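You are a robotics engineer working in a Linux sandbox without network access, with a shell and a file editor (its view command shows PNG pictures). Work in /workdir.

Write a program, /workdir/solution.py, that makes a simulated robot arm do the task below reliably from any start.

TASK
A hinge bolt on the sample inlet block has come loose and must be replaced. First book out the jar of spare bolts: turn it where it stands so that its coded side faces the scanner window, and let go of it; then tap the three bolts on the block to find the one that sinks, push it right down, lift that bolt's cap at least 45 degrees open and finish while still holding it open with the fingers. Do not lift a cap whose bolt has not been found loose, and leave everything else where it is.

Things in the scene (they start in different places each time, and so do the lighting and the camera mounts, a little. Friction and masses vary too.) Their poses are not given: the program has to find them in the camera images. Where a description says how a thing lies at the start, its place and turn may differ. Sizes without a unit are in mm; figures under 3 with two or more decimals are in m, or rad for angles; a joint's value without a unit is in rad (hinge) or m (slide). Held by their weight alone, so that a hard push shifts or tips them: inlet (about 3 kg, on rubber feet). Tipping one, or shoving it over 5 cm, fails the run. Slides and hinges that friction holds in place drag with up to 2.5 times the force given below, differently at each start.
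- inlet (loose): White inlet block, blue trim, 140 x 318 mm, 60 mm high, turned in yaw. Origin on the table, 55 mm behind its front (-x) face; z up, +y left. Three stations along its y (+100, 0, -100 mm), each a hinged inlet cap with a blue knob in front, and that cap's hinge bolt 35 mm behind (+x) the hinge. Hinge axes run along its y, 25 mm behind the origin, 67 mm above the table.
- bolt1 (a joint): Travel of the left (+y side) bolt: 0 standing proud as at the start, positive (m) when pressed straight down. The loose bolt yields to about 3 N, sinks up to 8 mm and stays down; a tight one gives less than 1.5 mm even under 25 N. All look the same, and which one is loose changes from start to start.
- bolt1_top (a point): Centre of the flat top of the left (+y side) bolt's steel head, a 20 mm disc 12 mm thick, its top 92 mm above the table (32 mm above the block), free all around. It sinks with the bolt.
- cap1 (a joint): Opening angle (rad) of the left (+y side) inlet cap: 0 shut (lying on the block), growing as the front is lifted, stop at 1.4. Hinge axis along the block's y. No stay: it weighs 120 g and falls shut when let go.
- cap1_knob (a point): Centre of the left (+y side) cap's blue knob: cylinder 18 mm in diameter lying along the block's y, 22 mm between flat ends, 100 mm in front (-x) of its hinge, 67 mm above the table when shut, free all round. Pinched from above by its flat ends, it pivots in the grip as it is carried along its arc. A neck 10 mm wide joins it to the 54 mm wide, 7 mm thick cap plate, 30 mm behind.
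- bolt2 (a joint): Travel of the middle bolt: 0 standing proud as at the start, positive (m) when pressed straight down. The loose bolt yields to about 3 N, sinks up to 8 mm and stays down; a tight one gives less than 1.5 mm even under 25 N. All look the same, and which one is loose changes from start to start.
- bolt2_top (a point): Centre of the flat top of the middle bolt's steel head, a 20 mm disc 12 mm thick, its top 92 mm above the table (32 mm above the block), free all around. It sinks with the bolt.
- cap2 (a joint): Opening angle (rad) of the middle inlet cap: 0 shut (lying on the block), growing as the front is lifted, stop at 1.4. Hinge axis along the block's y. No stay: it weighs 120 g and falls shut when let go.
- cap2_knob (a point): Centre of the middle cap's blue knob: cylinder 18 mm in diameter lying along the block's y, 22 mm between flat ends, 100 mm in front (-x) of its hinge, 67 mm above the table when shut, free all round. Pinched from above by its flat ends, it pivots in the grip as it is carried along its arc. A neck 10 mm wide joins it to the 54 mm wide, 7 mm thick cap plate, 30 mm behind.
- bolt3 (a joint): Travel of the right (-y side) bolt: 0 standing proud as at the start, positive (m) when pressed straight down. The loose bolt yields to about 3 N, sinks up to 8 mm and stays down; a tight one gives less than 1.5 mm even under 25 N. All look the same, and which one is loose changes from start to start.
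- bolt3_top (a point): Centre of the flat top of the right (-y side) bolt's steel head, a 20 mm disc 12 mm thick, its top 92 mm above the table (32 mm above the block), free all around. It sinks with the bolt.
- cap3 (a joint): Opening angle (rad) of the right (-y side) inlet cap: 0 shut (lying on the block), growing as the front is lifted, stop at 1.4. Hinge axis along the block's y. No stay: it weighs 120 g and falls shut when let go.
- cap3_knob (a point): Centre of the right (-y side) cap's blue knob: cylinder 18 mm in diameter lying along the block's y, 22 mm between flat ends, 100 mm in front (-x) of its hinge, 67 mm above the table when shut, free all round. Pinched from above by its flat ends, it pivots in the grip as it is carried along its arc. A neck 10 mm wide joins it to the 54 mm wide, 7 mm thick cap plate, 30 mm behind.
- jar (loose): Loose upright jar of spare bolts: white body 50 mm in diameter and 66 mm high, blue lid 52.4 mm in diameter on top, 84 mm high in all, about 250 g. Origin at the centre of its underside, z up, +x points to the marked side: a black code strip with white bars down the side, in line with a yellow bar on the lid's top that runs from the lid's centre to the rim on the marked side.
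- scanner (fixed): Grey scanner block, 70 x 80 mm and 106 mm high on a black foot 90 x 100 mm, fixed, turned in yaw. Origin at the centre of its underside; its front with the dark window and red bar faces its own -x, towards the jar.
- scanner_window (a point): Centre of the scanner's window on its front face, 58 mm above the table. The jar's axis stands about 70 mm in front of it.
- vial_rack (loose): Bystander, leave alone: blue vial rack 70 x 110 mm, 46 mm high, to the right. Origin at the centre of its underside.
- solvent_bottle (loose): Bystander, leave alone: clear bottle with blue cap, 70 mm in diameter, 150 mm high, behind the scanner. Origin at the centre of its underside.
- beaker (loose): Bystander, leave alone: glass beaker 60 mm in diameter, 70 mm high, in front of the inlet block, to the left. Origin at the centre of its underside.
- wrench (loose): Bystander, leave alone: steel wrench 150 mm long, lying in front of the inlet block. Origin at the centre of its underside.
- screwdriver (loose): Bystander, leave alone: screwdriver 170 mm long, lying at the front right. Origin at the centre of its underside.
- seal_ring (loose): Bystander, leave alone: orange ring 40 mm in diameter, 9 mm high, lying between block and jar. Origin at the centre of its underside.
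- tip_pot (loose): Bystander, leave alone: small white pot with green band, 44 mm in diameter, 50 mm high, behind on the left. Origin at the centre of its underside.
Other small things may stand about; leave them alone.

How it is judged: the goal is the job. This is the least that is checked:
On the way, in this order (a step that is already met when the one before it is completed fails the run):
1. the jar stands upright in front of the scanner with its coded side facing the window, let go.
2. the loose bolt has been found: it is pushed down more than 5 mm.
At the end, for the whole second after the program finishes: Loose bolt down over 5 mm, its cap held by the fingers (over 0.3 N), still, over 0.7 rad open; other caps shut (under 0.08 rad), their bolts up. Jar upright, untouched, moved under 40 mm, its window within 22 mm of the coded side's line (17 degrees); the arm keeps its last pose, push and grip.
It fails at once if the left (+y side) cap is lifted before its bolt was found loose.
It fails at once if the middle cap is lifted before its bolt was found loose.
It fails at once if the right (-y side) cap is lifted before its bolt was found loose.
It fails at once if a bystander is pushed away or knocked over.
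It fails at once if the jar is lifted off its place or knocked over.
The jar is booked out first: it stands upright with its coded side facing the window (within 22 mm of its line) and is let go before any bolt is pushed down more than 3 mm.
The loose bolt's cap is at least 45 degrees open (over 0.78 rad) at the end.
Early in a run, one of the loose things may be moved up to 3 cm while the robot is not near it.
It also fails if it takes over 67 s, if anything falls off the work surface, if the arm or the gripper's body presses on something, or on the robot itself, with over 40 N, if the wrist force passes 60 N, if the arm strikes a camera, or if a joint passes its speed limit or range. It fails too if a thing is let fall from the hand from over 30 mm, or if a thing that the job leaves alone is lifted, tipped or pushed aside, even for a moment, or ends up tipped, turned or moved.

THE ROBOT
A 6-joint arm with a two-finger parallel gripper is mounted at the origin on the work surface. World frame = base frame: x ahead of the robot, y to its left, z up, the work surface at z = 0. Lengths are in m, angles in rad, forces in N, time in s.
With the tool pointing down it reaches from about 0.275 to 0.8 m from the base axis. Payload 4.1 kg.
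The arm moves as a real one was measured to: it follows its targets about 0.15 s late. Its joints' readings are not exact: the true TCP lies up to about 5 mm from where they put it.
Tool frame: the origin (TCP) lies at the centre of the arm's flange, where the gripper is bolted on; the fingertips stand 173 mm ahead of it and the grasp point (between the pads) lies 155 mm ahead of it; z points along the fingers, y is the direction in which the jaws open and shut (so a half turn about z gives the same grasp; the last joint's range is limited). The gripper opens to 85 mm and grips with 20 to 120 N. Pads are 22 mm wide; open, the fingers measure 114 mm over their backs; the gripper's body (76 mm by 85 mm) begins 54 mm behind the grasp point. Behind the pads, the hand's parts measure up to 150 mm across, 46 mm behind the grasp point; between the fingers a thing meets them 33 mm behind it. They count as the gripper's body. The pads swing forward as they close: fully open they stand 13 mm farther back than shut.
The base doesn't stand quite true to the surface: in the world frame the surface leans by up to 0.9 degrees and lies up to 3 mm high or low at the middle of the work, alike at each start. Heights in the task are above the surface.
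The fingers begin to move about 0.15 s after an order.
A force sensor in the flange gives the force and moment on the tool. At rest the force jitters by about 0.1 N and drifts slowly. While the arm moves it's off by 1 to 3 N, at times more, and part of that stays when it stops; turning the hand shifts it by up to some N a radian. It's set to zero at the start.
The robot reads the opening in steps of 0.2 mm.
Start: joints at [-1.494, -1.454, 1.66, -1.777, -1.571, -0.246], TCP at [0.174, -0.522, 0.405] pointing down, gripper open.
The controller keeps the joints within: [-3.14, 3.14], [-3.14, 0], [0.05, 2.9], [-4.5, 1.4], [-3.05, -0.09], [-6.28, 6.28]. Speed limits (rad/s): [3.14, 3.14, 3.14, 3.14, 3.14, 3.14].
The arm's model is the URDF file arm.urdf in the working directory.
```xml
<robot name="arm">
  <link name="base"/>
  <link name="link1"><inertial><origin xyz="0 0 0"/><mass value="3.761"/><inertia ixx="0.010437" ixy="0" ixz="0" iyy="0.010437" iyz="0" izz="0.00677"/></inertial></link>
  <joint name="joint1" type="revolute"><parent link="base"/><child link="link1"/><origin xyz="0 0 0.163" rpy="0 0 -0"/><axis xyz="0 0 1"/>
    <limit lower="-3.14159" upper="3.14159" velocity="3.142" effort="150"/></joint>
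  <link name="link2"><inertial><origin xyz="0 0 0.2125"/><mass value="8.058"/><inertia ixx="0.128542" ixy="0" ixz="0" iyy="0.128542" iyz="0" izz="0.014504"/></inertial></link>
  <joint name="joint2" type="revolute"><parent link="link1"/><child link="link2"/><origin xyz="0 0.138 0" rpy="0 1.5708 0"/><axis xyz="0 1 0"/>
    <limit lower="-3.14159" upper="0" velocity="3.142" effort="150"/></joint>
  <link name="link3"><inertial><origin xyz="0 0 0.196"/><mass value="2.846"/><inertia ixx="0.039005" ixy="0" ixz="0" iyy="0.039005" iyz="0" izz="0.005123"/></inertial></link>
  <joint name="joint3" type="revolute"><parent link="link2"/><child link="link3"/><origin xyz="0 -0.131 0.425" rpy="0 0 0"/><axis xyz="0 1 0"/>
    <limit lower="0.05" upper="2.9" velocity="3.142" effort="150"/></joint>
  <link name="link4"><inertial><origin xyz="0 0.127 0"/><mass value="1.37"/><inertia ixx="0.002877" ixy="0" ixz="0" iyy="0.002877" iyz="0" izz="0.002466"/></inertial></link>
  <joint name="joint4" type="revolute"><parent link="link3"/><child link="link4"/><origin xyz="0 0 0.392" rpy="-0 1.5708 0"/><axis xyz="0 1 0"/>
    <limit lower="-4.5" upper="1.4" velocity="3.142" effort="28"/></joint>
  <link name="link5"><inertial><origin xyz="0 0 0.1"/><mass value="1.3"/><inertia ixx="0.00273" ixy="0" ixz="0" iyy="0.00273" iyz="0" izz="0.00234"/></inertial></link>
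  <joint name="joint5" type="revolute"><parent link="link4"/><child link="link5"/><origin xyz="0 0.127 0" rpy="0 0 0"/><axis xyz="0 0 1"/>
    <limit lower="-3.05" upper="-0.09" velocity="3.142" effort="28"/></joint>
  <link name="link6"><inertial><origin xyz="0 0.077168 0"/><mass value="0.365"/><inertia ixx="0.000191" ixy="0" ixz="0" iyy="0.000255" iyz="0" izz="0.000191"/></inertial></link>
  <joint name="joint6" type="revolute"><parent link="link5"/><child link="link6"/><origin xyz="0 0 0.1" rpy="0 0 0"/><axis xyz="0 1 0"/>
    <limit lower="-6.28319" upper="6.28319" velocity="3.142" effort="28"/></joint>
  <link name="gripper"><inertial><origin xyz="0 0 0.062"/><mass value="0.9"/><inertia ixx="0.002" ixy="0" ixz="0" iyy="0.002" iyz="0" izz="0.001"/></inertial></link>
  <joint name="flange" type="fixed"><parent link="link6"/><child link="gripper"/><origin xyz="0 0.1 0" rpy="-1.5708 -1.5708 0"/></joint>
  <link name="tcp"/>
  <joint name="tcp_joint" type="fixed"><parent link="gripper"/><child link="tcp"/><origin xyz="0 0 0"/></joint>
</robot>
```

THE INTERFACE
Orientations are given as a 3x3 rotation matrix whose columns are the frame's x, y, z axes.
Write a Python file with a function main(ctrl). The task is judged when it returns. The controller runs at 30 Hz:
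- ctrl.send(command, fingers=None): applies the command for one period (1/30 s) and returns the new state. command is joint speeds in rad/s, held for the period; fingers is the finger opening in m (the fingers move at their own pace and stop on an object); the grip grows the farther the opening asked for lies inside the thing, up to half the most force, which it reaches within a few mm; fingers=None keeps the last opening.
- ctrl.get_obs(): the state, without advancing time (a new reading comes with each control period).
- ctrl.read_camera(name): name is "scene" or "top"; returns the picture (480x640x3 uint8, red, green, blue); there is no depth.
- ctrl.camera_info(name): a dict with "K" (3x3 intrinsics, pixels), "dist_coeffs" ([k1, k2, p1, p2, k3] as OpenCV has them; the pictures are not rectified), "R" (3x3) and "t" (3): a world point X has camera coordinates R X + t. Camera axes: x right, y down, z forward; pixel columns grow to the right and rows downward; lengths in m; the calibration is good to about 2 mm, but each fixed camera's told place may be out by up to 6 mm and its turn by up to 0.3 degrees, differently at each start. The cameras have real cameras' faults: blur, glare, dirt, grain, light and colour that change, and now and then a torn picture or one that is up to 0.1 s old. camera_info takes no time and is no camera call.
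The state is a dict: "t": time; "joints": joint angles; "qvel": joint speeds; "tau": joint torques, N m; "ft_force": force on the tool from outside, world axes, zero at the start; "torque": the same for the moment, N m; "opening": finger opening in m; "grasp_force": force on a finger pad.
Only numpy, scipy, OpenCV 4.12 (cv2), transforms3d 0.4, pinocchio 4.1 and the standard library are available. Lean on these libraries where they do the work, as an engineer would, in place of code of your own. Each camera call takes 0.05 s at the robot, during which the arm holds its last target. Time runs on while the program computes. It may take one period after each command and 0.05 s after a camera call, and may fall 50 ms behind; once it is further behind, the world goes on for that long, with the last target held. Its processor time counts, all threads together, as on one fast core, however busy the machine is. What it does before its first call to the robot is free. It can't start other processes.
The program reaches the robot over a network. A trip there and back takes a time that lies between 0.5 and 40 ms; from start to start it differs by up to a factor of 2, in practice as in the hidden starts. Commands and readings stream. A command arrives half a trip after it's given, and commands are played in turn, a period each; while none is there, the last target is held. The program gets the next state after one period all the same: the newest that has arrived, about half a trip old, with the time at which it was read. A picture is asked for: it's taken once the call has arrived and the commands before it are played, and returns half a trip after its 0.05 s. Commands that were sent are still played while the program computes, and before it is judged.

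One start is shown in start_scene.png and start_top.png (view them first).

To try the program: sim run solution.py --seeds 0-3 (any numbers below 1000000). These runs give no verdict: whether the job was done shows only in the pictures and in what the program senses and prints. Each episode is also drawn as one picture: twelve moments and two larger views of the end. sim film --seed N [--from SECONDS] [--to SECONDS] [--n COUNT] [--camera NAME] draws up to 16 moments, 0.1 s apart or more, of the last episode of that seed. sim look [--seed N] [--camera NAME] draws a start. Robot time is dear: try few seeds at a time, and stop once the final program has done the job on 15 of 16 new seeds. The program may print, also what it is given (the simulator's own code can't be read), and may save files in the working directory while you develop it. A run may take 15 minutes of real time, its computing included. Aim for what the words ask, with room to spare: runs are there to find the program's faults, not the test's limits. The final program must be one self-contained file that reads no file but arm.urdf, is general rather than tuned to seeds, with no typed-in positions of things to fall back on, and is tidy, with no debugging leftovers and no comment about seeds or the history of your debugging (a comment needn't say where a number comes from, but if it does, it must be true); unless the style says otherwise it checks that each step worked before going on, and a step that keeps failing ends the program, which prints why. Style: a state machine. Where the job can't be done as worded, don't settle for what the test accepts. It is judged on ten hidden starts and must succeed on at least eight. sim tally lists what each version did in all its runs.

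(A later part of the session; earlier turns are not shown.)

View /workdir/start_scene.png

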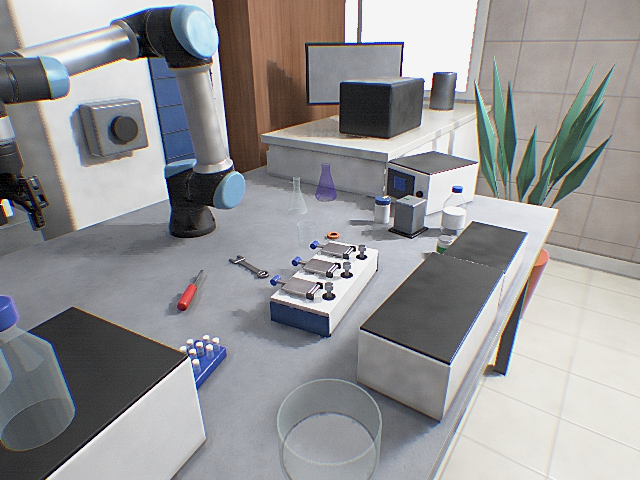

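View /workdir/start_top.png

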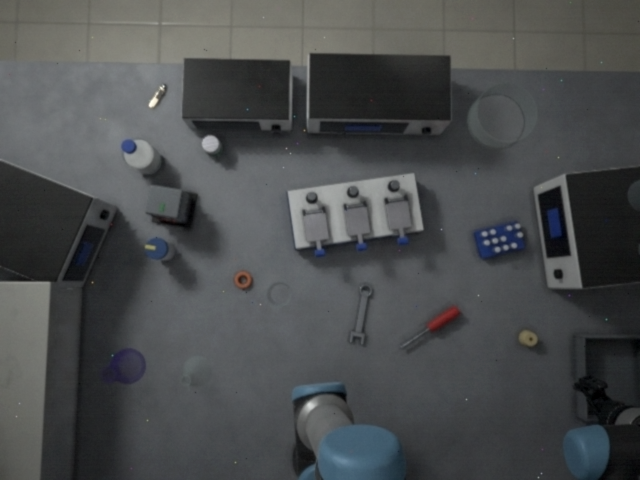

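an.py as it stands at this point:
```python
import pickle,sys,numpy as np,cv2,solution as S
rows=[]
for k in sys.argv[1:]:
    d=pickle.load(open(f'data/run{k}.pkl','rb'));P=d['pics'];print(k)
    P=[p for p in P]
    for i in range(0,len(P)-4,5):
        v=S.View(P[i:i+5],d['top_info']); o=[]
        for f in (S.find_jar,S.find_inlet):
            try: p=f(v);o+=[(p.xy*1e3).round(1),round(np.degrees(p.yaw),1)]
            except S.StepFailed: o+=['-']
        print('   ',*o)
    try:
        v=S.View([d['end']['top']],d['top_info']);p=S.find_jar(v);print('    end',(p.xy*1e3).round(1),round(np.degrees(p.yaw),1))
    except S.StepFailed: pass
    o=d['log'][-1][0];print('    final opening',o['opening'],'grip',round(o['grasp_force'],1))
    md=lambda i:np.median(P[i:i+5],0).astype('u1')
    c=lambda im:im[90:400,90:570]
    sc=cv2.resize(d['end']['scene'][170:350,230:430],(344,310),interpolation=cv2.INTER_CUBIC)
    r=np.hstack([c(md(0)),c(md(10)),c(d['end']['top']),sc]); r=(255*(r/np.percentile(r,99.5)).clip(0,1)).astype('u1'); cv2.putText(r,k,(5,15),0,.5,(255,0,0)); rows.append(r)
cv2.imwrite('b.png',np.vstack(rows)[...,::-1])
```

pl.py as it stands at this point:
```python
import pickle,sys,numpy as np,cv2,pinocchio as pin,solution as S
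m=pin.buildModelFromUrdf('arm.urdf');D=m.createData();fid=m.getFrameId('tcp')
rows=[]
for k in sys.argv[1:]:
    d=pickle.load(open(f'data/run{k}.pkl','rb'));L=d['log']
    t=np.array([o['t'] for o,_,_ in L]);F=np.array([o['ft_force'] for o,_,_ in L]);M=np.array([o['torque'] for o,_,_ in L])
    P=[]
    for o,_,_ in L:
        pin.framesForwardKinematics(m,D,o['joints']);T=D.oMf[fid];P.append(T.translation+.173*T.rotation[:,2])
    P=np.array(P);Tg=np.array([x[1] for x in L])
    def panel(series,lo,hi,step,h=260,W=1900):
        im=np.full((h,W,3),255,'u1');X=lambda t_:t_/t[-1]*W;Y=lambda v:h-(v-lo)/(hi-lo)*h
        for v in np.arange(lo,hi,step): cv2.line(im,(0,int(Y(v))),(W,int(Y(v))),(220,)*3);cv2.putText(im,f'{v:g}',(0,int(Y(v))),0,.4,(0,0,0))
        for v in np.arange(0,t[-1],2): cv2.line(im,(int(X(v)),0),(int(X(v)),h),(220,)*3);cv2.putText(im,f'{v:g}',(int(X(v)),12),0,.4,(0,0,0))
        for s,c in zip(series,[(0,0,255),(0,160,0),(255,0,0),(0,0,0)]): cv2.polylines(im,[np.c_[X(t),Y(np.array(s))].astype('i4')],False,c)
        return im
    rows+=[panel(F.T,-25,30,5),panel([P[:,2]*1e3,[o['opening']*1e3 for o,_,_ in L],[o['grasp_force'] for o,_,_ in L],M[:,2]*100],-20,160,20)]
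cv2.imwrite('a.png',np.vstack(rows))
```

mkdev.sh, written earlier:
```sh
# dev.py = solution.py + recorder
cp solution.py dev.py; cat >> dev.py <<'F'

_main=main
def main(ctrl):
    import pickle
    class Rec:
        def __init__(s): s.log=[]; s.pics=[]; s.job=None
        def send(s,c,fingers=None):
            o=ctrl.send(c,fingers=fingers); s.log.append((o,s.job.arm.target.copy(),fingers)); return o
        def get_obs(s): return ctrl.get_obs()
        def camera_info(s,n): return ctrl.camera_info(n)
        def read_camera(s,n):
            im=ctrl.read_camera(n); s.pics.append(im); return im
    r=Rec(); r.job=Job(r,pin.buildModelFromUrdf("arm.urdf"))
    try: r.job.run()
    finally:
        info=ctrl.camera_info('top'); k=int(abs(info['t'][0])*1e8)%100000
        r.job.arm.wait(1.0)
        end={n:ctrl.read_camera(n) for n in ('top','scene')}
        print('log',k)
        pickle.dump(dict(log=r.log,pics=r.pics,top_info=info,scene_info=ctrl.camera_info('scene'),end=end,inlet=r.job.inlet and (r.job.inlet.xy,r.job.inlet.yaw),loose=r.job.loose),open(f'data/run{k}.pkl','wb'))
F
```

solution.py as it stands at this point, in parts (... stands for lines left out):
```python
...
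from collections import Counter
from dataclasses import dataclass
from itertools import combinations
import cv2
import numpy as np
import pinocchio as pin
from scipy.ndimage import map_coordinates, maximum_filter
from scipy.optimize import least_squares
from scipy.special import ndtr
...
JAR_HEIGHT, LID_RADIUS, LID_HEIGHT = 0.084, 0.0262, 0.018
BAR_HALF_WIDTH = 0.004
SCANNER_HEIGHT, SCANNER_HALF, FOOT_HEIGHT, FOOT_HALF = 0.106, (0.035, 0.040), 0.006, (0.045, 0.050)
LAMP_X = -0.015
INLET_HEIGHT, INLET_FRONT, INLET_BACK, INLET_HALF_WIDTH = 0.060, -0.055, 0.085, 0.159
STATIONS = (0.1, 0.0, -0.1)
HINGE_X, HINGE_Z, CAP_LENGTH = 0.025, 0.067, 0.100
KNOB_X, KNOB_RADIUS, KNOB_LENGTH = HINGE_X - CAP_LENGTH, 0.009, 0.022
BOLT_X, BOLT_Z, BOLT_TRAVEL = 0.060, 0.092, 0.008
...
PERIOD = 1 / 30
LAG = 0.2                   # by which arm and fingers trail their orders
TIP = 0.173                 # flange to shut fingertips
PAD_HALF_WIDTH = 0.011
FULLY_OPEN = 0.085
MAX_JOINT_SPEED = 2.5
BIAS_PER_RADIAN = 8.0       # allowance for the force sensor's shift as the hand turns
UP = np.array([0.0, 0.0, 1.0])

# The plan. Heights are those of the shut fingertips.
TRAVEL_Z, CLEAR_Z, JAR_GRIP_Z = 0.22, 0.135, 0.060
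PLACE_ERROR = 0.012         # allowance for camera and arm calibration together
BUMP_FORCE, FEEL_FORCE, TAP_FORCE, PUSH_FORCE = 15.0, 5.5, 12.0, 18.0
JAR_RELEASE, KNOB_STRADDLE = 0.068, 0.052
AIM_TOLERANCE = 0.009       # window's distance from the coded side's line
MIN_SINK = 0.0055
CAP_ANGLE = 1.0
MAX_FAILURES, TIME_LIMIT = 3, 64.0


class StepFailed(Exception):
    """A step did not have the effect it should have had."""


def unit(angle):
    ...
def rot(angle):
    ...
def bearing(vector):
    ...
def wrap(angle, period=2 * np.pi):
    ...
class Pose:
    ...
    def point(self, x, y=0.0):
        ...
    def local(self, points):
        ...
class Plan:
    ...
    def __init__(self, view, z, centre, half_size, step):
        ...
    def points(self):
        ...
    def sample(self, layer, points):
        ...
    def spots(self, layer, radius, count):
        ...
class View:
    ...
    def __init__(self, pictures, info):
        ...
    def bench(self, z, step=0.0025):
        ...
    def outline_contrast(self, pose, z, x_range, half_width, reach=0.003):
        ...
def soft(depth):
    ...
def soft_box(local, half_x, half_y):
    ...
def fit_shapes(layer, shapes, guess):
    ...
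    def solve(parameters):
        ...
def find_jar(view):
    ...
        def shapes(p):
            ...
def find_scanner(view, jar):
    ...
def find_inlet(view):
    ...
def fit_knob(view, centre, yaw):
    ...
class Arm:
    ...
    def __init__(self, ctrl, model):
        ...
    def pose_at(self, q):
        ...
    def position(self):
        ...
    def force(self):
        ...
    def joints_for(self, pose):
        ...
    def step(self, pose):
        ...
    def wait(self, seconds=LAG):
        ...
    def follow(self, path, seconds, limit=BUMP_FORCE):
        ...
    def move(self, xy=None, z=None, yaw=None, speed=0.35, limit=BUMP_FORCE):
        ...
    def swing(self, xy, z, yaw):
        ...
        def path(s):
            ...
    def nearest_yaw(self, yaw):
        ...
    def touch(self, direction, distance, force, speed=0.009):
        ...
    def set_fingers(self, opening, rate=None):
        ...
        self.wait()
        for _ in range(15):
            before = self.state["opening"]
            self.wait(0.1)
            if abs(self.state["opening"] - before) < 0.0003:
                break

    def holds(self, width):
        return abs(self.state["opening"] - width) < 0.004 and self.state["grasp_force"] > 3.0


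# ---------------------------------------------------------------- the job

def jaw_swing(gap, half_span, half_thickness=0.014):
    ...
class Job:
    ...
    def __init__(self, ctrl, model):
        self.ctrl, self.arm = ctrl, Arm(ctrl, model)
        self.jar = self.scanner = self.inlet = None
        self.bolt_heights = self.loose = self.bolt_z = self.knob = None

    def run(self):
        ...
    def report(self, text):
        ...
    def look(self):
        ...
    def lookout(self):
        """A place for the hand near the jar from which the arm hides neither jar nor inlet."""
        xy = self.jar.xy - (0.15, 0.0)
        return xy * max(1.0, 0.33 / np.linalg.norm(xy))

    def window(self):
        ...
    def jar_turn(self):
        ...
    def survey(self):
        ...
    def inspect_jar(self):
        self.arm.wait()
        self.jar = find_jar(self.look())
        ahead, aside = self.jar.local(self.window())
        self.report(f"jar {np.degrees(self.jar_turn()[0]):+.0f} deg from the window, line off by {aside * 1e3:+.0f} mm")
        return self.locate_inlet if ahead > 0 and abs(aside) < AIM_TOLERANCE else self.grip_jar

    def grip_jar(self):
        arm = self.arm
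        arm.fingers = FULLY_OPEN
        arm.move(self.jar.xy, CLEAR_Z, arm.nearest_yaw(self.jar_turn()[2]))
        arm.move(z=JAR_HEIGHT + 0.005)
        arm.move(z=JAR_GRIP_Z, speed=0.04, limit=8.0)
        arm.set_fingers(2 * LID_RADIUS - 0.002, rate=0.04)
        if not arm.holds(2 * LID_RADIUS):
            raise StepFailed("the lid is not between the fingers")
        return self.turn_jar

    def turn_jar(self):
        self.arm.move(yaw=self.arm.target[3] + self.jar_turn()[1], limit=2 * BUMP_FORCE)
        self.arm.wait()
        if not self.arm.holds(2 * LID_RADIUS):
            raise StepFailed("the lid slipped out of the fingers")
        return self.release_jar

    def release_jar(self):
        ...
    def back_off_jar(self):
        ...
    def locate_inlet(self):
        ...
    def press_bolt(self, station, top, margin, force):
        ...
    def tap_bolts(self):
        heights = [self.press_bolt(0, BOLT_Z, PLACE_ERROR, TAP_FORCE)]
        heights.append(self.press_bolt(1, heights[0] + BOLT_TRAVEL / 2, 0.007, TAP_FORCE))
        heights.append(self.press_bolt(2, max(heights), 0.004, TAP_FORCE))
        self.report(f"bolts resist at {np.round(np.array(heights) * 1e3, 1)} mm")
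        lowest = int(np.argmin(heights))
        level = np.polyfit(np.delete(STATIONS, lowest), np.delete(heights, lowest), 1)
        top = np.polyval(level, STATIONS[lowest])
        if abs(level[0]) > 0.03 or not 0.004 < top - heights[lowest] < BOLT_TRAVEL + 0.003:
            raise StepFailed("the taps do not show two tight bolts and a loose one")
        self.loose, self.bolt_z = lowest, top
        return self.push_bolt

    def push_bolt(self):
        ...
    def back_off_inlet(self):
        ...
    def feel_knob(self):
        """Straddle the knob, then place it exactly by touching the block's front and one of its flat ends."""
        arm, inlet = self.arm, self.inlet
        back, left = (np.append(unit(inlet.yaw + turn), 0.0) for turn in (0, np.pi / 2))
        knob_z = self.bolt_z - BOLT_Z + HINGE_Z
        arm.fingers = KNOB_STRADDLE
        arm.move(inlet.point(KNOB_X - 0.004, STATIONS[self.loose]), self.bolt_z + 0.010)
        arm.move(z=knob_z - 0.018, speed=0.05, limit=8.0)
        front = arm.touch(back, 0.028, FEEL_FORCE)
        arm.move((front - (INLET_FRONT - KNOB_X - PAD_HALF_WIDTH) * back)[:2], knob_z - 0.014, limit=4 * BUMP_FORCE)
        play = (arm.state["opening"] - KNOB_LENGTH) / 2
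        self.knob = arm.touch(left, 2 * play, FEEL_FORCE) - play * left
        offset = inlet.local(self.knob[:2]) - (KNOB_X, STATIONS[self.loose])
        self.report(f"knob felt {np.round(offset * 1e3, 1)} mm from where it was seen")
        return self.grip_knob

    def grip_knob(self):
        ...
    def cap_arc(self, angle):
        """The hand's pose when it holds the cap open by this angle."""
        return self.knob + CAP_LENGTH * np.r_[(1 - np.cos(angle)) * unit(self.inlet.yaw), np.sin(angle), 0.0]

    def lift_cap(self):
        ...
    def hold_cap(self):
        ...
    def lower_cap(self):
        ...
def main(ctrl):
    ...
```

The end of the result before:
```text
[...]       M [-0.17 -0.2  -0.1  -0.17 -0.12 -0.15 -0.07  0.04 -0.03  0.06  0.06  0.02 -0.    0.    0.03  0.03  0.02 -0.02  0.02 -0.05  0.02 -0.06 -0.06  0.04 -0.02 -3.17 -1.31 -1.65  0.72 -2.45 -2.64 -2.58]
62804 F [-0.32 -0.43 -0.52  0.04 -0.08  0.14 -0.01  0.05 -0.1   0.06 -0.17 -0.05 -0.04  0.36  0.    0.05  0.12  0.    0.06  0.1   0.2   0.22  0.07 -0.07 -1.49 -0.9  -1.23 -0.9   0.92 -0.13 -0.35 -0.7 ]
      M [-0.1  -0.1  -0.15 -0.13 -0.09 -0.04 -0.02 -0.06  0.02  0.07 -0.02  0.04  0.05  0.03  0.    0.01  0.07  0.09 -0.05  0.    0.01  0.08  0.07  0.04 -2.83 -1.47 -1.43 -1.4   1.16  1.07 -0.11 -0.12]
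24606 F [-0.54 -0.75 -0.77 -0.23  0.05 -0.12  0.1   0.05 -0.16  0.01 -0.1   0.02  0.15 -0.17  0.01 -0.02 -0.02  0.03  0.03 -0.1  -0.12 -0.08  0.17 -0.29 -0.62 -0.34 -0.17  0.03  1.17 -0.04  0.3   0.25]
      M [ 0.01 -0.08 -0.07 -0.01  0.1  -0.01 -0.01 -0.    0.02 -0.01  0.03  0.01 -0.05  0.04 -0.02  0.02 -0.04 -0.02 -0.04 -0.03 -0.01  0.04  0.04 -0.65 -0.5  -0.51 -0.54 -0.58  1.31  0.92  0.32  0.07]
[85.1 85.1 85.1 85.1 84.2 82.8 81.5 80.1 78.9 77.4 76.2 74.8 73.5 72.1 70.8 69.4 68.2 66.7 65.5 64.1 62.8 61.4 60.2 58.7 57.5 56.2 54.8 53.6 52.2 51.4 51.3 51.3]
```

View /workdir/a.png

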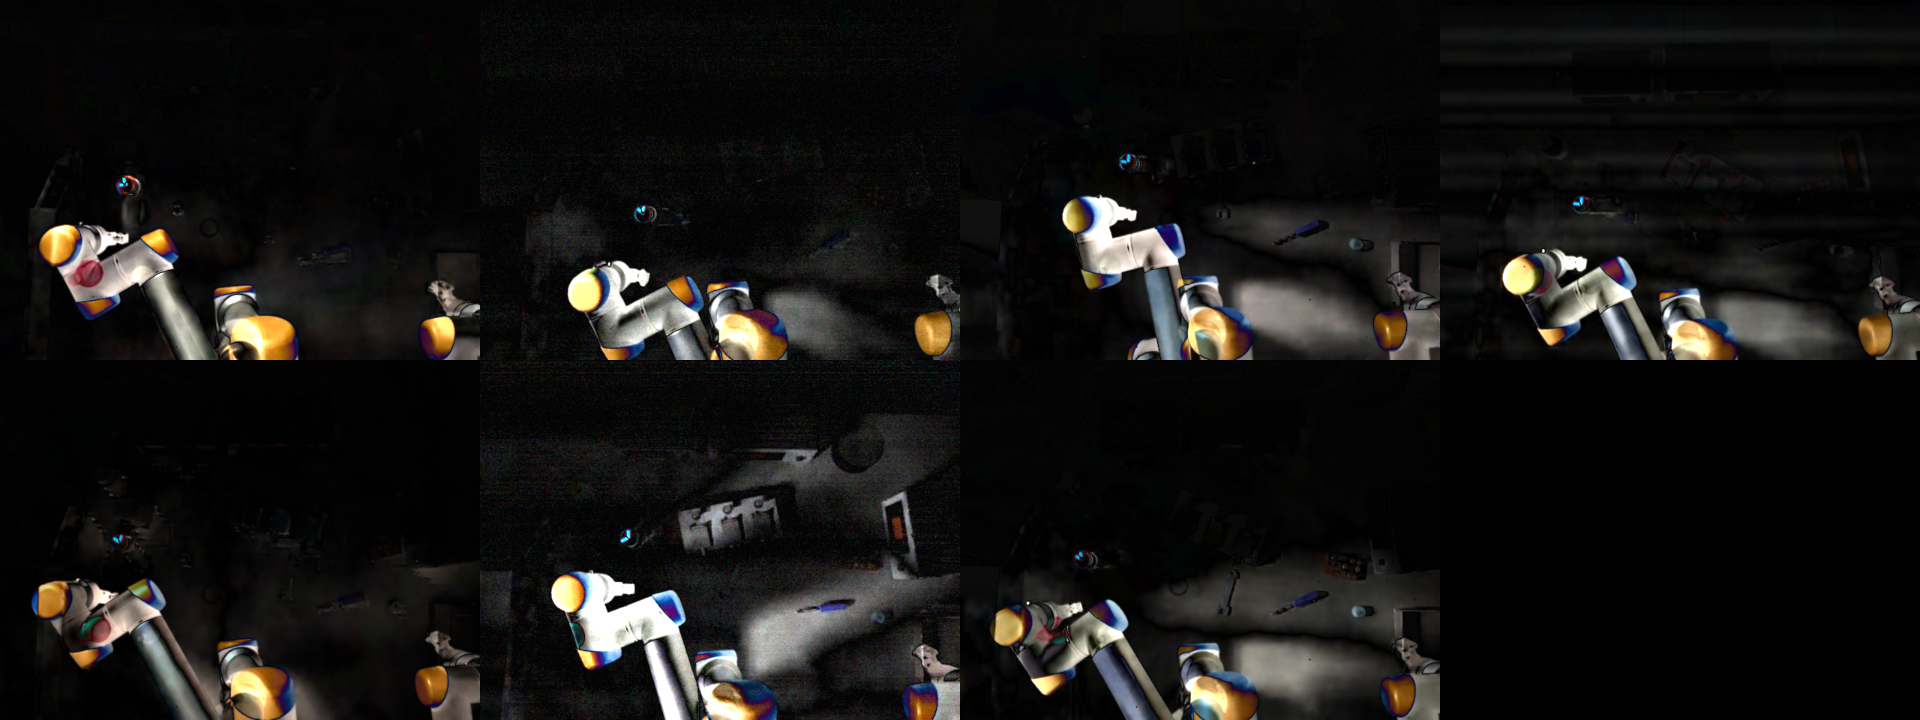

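```bash
cd /workdir; python3 - <<'E'
s=open('solution.py').read()
def rep(a,b):
    global s
    assert s.count(a)==1,a
    s=s.replace(a,b)
rep('''    def holds(self''','''    def centre_on(self, width, rate=0.025):
        """Close until one finger feels a light thing of this width, then shift the hand to its middle."""
        def moment():
            return np.asarray(self.state["torque"])[:2] @ unit(self.target[3])

        self.wait()
        rest = []
        for _ in range(6):
            self.step(self.target)
            rest.append(moment())
        felt = 0
        while felt < 2 and self.state["opening"] > width + 0.002 and self.fingers > width - rate * LAG:
            self.fingers -= rate * PERIOD
            self.step(self.target)
            change = moment() - np.mean(rest)
            felt = felt + 1 if abs(change) > FEEL_MOMENT else 0
        if felt:
            opening = self.state["opening"] + felt * rate * PERIOD
            self.fingers = opening
            self.move(self.target[:2] + np.sign(change) * (opening - width) / 2 * unit(self.target[3] + np.pi / 2))

    def holds(self''')
rep("JAR_RELEASE, KNOB","FEEL_MOMENT = 0.05          # N m, about 0.3 N at a fingertip\nJAR_RELEASE, KNOB")
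rep('''        arm.move(z=JAR_HEIGHT + 0.005)
        arm.move(z=JAR_GRIP_Z, speed=0.04, limit=8.0)
''','''        arm.move(z=JAR_HEIGHT)
        arm.move(z=JAR_GRIP_Z, speed=0.02, limit=8.0)
        arm.centre_on(2 * LID_RADIUS)
''')
rep("speed=0.05, limit=8.0","speed=0.028, limit=8.0")
rep('''        xy = self.jar.xy - (0.15, 0.0)
''','''        xy = np.array([min(self.jar.xy[0] - 0.15, 0.3), self.jar.xy[1]])
''')
rep('''        return self.locate_inlet if ahead > 0 and abs(aside) < AIM_TOLERANCE else self.grip_jar
''','''        if ahead > 0 and abs(aside) < AIM_TOLERANCE:
            return self.locate_inlet
        if self.turns == MAX_TURNS:
            raise StepFailed(f"the jar does not face the window after {MAX_TURNS} turns")
        return self.grip_jar
''')
rep('''    def turn_jar(self):
''','''    def turn_jar(self):
        self.turns += 1
''')
rep("MAX_FAILURES, TIME_LIMIT = 3, 64.0","MAX_TURNS, MAX_FAILURES, TIME_LIMIT = 5, 3, 65.0")
rep("AIM_TOLERANCE = 0.009 ","AIM_TOLERANCE = 0.010 ")
rep("self.bolt_heights = self.loose = self.bolt_z = self.knob = None","self.loose = self.bolt_z = self.slope = self.knob = None\n        self.turns = 0")
rep("self.loose, self.bolt_z = lowest, top","self.loose, self.bolt_z, self.slope = lowest, top, level[0]")
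rep('''        return self.knob + CAP_LENGTH * np.r_[(1 - np.cos(angle)) * unit(self.inlet.yaw), np.sin(angle), 0.0]
''','''        back, rise = CAP_LENGTH * (1 - np.cos(angle)), CAP_LENGTH * np.sin(angle)
        return self.knob + np.r_[rot(self.inlet.yaw) @ (back, -self.slope * rise), rise, 0.0]
''')
rep("holds the cap open by this angle.","holds the cap open by this angle; the arc leans with the block.")
open('solution.py','w').write(s)
E
sh mkdev.sh; sim run dev.py --seeds 1,8,11,15 | tee out.txt; K=$(awk '$1=="log"{print $2}' out.txt); python3 an.py $K; python3 pl.py $(echo $K | cut -d' ' -f1-3)
```

View /workdir/b.png

View /workdir/a.png

```text
seed 1: ran (38.88 s, 0.49 s of it while the program computed)
  peaks (forces smoothed over 0.04 s; joint_speed as a share of its limit): {'wrist_N': 22.22, 'joint_speed': 0.63}
  printed:
      3.5 s  jar -90 deg from the window, line off by -72 mm
     12.7 s  jar -2 deg from the window, line off by -3 mm
     12.7 s  inlet at [ 0.618 -0.019], yaw -2 deg
     22.6 s  bolts resist at [87.7 94.  92.9] mm
     25.8 s  bolt 1 is loose and stands 7.6 mm below the others
     32.2 s  knob felt [ 3.2 -8.3] mm from where it was seen
     36.5 s  done: holding cap 1 open by 57 deg
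    log 70392
seed 8: ran (39.76 s, 0.54 s of it while the program computed)
  peaks (forces smoothed over 0.04 s; joint_speed as a share of its limit): {'wrist_N': 23.07, 'joint_speed': 0.62}
  printed:
      3.4 s  jar -72 deg from the window, line off by -73 mm
     12.7 s  jar +1 deg from the window, line off by +1 mm
     12.7 s  inlet at [0.575 0.078], yaw +9 deg
     23.2 s  bolts resist at [96.7 95.5 86.9] mm
     25.8 s  bolt 3 is loose and stands 7.5 mm below the others
     33.1 s  knob felt [2.1 1. ] mm from where it was seen
     37.4 s  done: holding cap 3 open by 57 deg
    log 18371
seed 11: ran (40.95 s, 0.49 s of it while the program computed)
  peaks (forces smoothed over 0.04 s; joint_speed as a share of its limit): {'wrist_N': 22.74, 'joint_speed': 0.64}
  printed:
      3.6 s  jar -91 deg from the window, line off by -71 mm
     12.9 s  jar -4 deg from the window, line off by -6 mm
     12.9 s  inlet at [ 0.5  -0.19], yaw -12 deg
     24.1 s  bolts resist at [93.3 92.6 84.3] mm
     26.6 s  bolt 3 is loose and stands 7.7 mm below the others
     34.3 s  knob felt [ 7.4 -1.5] mm from where it was seen
     38.5 s  done: holding cap 3 open by 57 deg
    log 19456
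seed 15: ran (41.01 s, 0.55 s of it while the program computed)
  peaks (forces smoothed over 0.04 s; joint_speed as a share of its limit): {'wrist_N': 22.43, 'joint_speed': 0.64}
  printed:
      3.7 s  jar -123 deg from the window, line off by -62 mm
     13.8 s  jar -3 deg from the window, line off by -3 mm
     13.8 s  inlet at [0.637 0.074], yaw -1 deg
     24.7 s  bolts resist at [96.3 87.7 94. ] mm
     27.7 s  bolt 2 is loose and stands 7.7 mm below the others
     34.4 s  knob felt [ 0.4 -3.2] mm from where it was seen
     38.6 s  done: holding cap 2 open by 57 deg
    log 48277
seed 1 drawn, picture: /workdir/pics/film_27_1.png
seed 8 drawn, picture: /workdir/pics/film_27_8.png
seed 11 drawn, picture: /workdir/pics/film_27_11.png
seed 15 drawn, picture: /workdir/pics/film_27_15.png
4 run
70392
    [492.3 355.6] 96.2 [617.8 -19.1] -2.1
    [492.4 355.6] 96.4 [617.9 -19.2] -2.1
    [493.1 356. ] 8.7 [617.9 -19.2] -2.1
    [493.1 356. ] 8.7 [617.9 -19.1] -2.1
    end [493.1 355.9] 9.0
    final opening 0.021359999999999997 grip 28.2
18371
    [510.8 349. ] 72.3 [574.6  78. ] 9.3
    [510.7 348.9] 72.0 [574.5  78.1] 9.3
    [511.5 345.3] 1.9 [574.5  78.1] 9.4
    [511.5 345.4] 1.8 [574.6  78.1] 9.3
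    end [511.4 345.3] 1.9
    final opening 0.021359999999999997 grip 28.0
19456
    [393.1 361.9] 91.3 [ 499.6 -190.1] -12.3
    [391.3 361.4] 83.8 [ 499.5 -190.4] -12.5
    [387.2 348.7] 7.4 [ 499.5 -190.4] -12.5
    [388.5 349.4] 4.0 [ 499.6 -190.3] -12.4
    end [387.9 347.5] 12.6
    final opening 0.021359999999999997 grip 28.1
48277
    [363.8 345. ] 117.2 [637.4  73.6] -1.1
    [363.8 345. ] 117.2 [637.4  73.6] -1.1
    [364.9 344.6] -2.8 [637.4  73.6] -1.1
    [365.  344.6] -2.9 [637.4  73.6] -1.1
    end [365.  344.6] -3.0
    final opening 0.021359999999999997 grip 28.4
```

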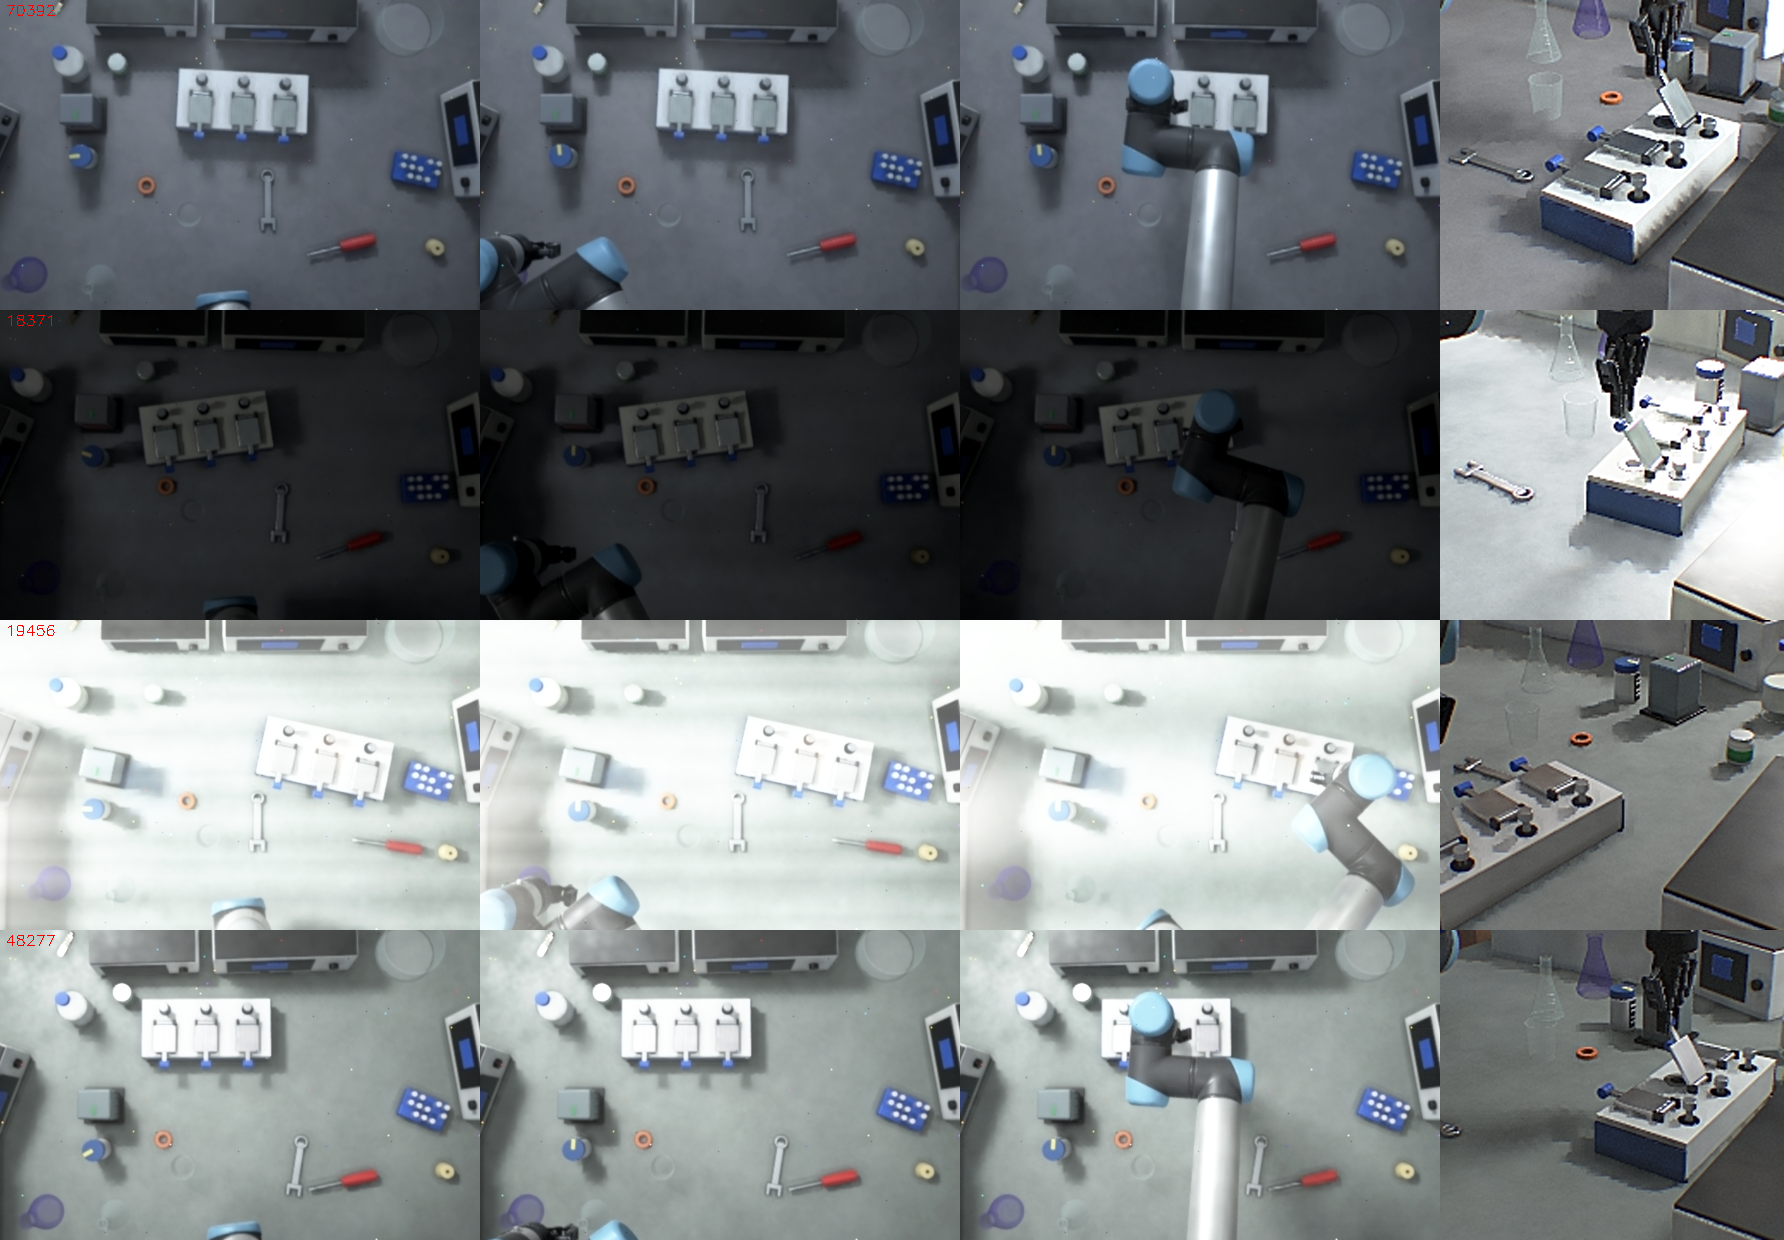

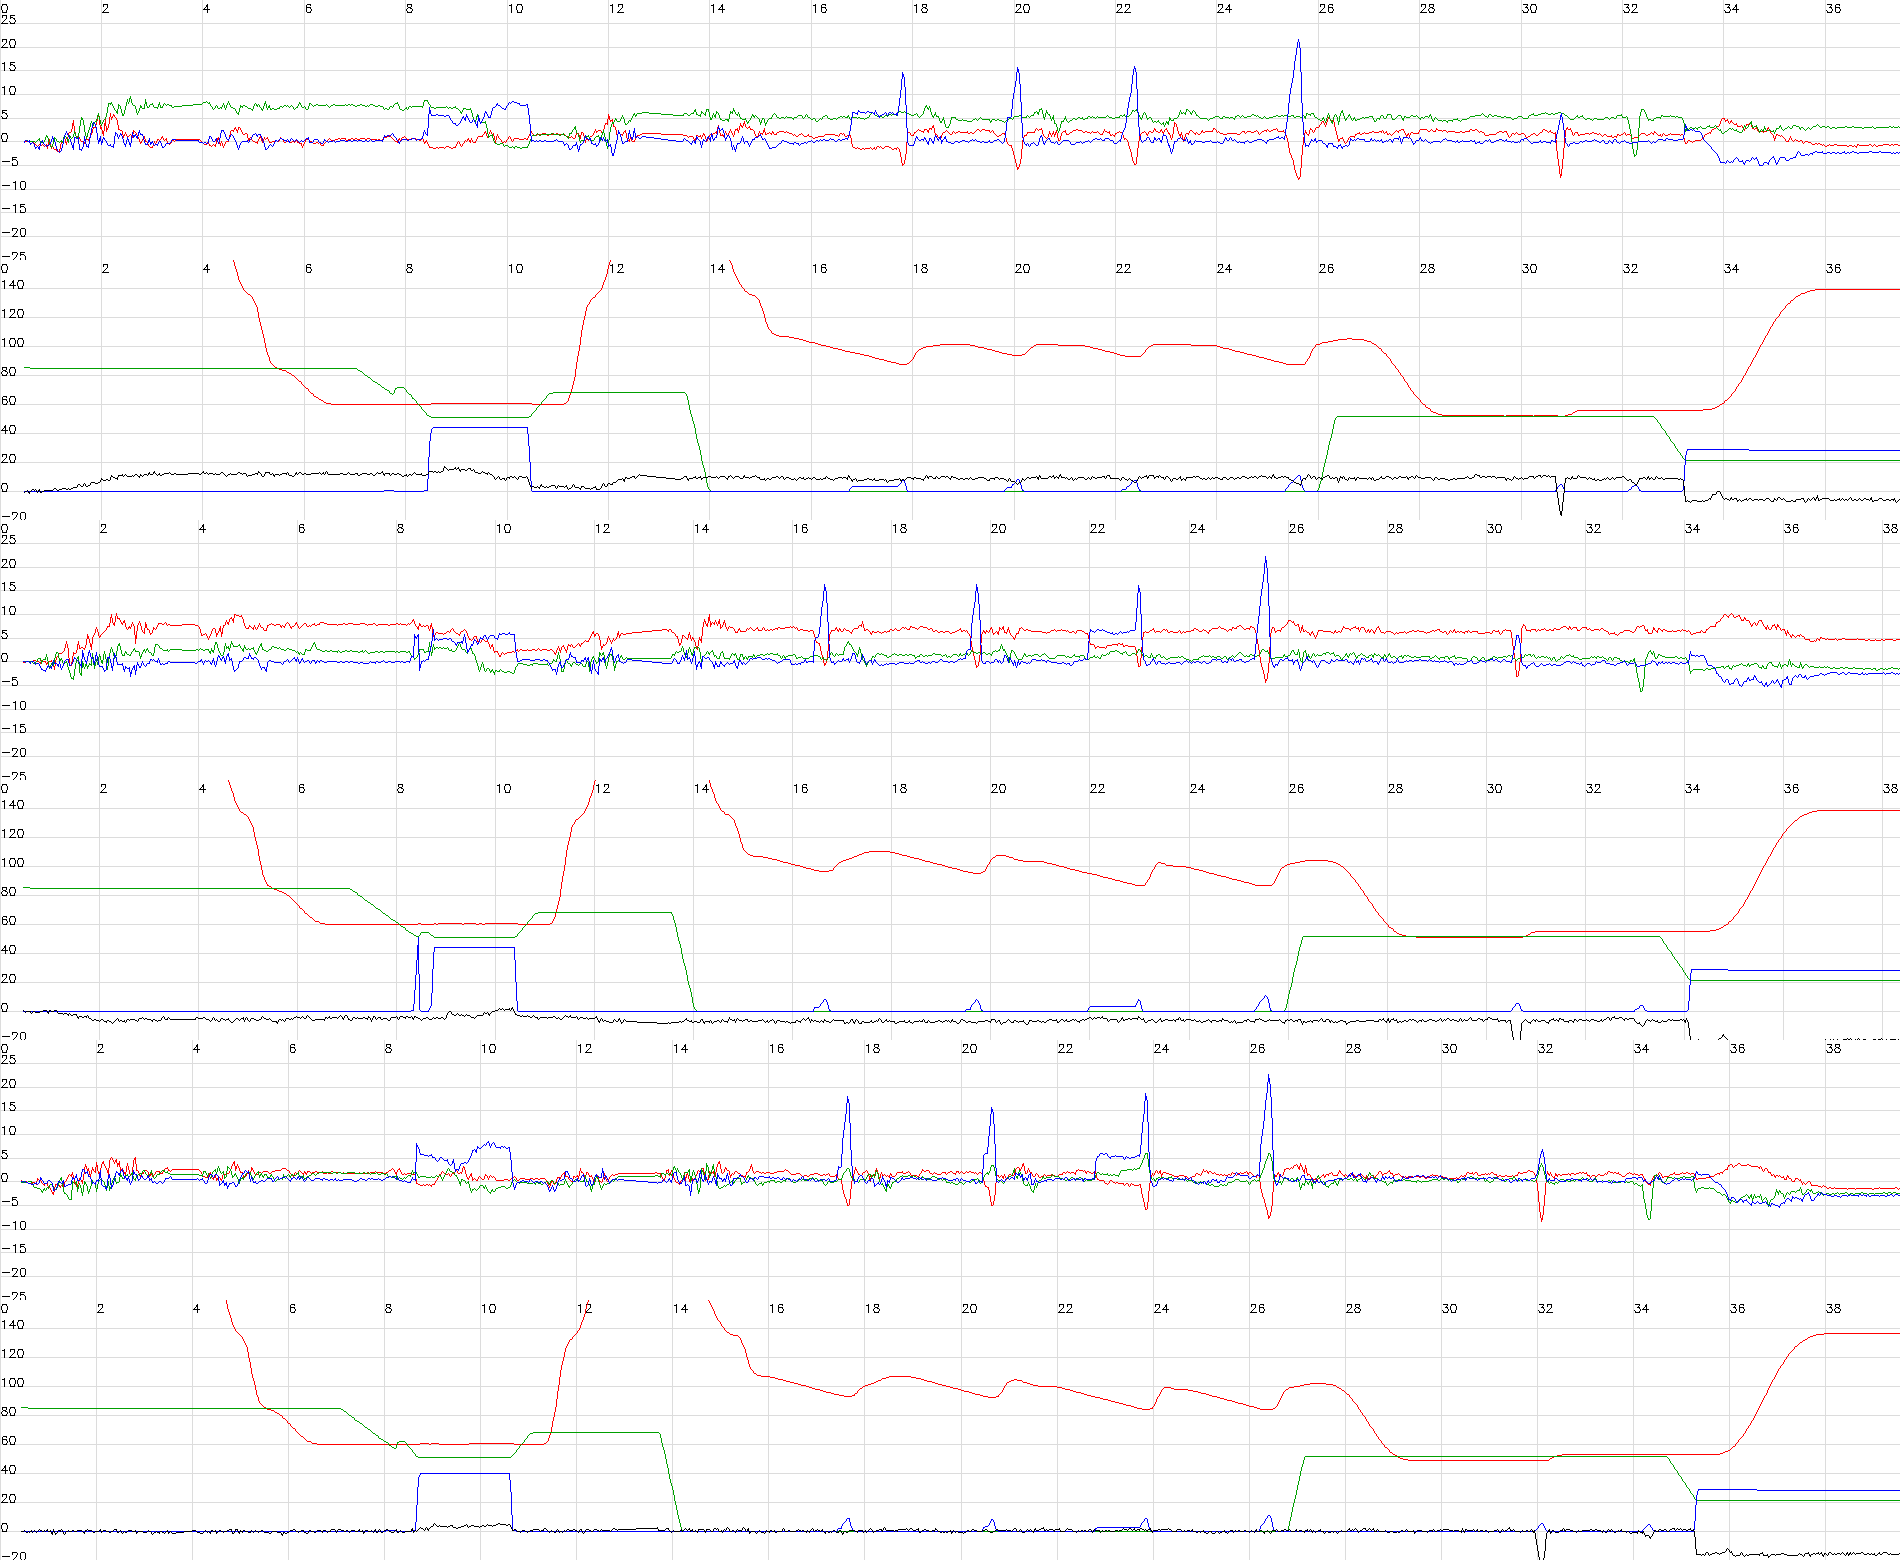

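```bash
cd /workdir; cat > z.py <<'E'
import pickle,numpy as np,cv2,solution as S,sys
d=pickle.load(open(f'data/run{sys.argv[1]}.pkl','rb'));P=d['pics']
R=[]
for ims in [P[i:i+5] for i in range(0,20,5)]+[[d['end']['top']]]:
    v=S.View(ims,d['top_info']);j=S.find_jar(v);pl=S.Plan(v,.084,j.xy,.045,.00025)
    a=np.clip(pl.rgb/pl.rgb.max()*255,0,255).astype('u1');b=np.dstack([np.clip(128+pl.blue/pl.blue.max()*127,0,255).astype('u1')]*3)
    r=np.dstack([np.clip(pl.rgb[...,0]/pl.rgb[...,0].max()*255,0,255).astype('u1')]*3)
    for im in (a,b,r):
        cv2.circle(im,(180,180),105,(255,0,0));e=180+S.unit(j.yaw)*150;cv2.line(im,(180,180),(int(e[1]),int(e[0])),(255,0,0))
    R.append(np.vstack([x[::-1,::-1] for x in (a,b,r)]))
    px=(v.K@(v.R@[*j.xy,.084]+v.t));px=(px[:2]/px[2]).round().astype(int);print(ims[0][px[1]-6:px[1]+7:2,px[0]-5].tolist(), ims[0][px[1]-6,px[0]],ims[0][px[1],px[0]-20])
cv2.imwrite('a.png',np.hstack(R)[...,::-1])
E
python3 z.py 19456
```

View /workdir/a.png

```text
[[217, 236, 250], [216, 234, 247], [242, 252, 254], [250, 254, 249], [249, 254, 253], [217, 233, 244], [206, 230, 249]] [210 234 252] [248 250 249]
[[218, 236, 249], [223, 238, 245], [250, 254, 254], [250, 254, 249], [242, 252, 254], [213, 232, 246], [210, 232, 250]] [213 235 252] [248 250 249]
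[[159, 183, 216], [158, 183, 219], [158, 184, 222], [158, 185, 229], [155, 184, 231], [156, 185, 232], [159, 186, 228]] [244 251 219] [226 233 229]
[[218, 233, 244], [216, 233, 246], [214, 233, 247], [211, 232, 249], [206, 231, 251], [202, 229, 252], [200, 227, 249]] [250 254 248] [252 253 252]
[[227, 241, 247], [226, 241, 248], [223, 240, 248], [218, 238, 250], [213, 236, 252], [210, 235, 252], [210, 233, 250]] [249 254 253] [253 254 253]
```

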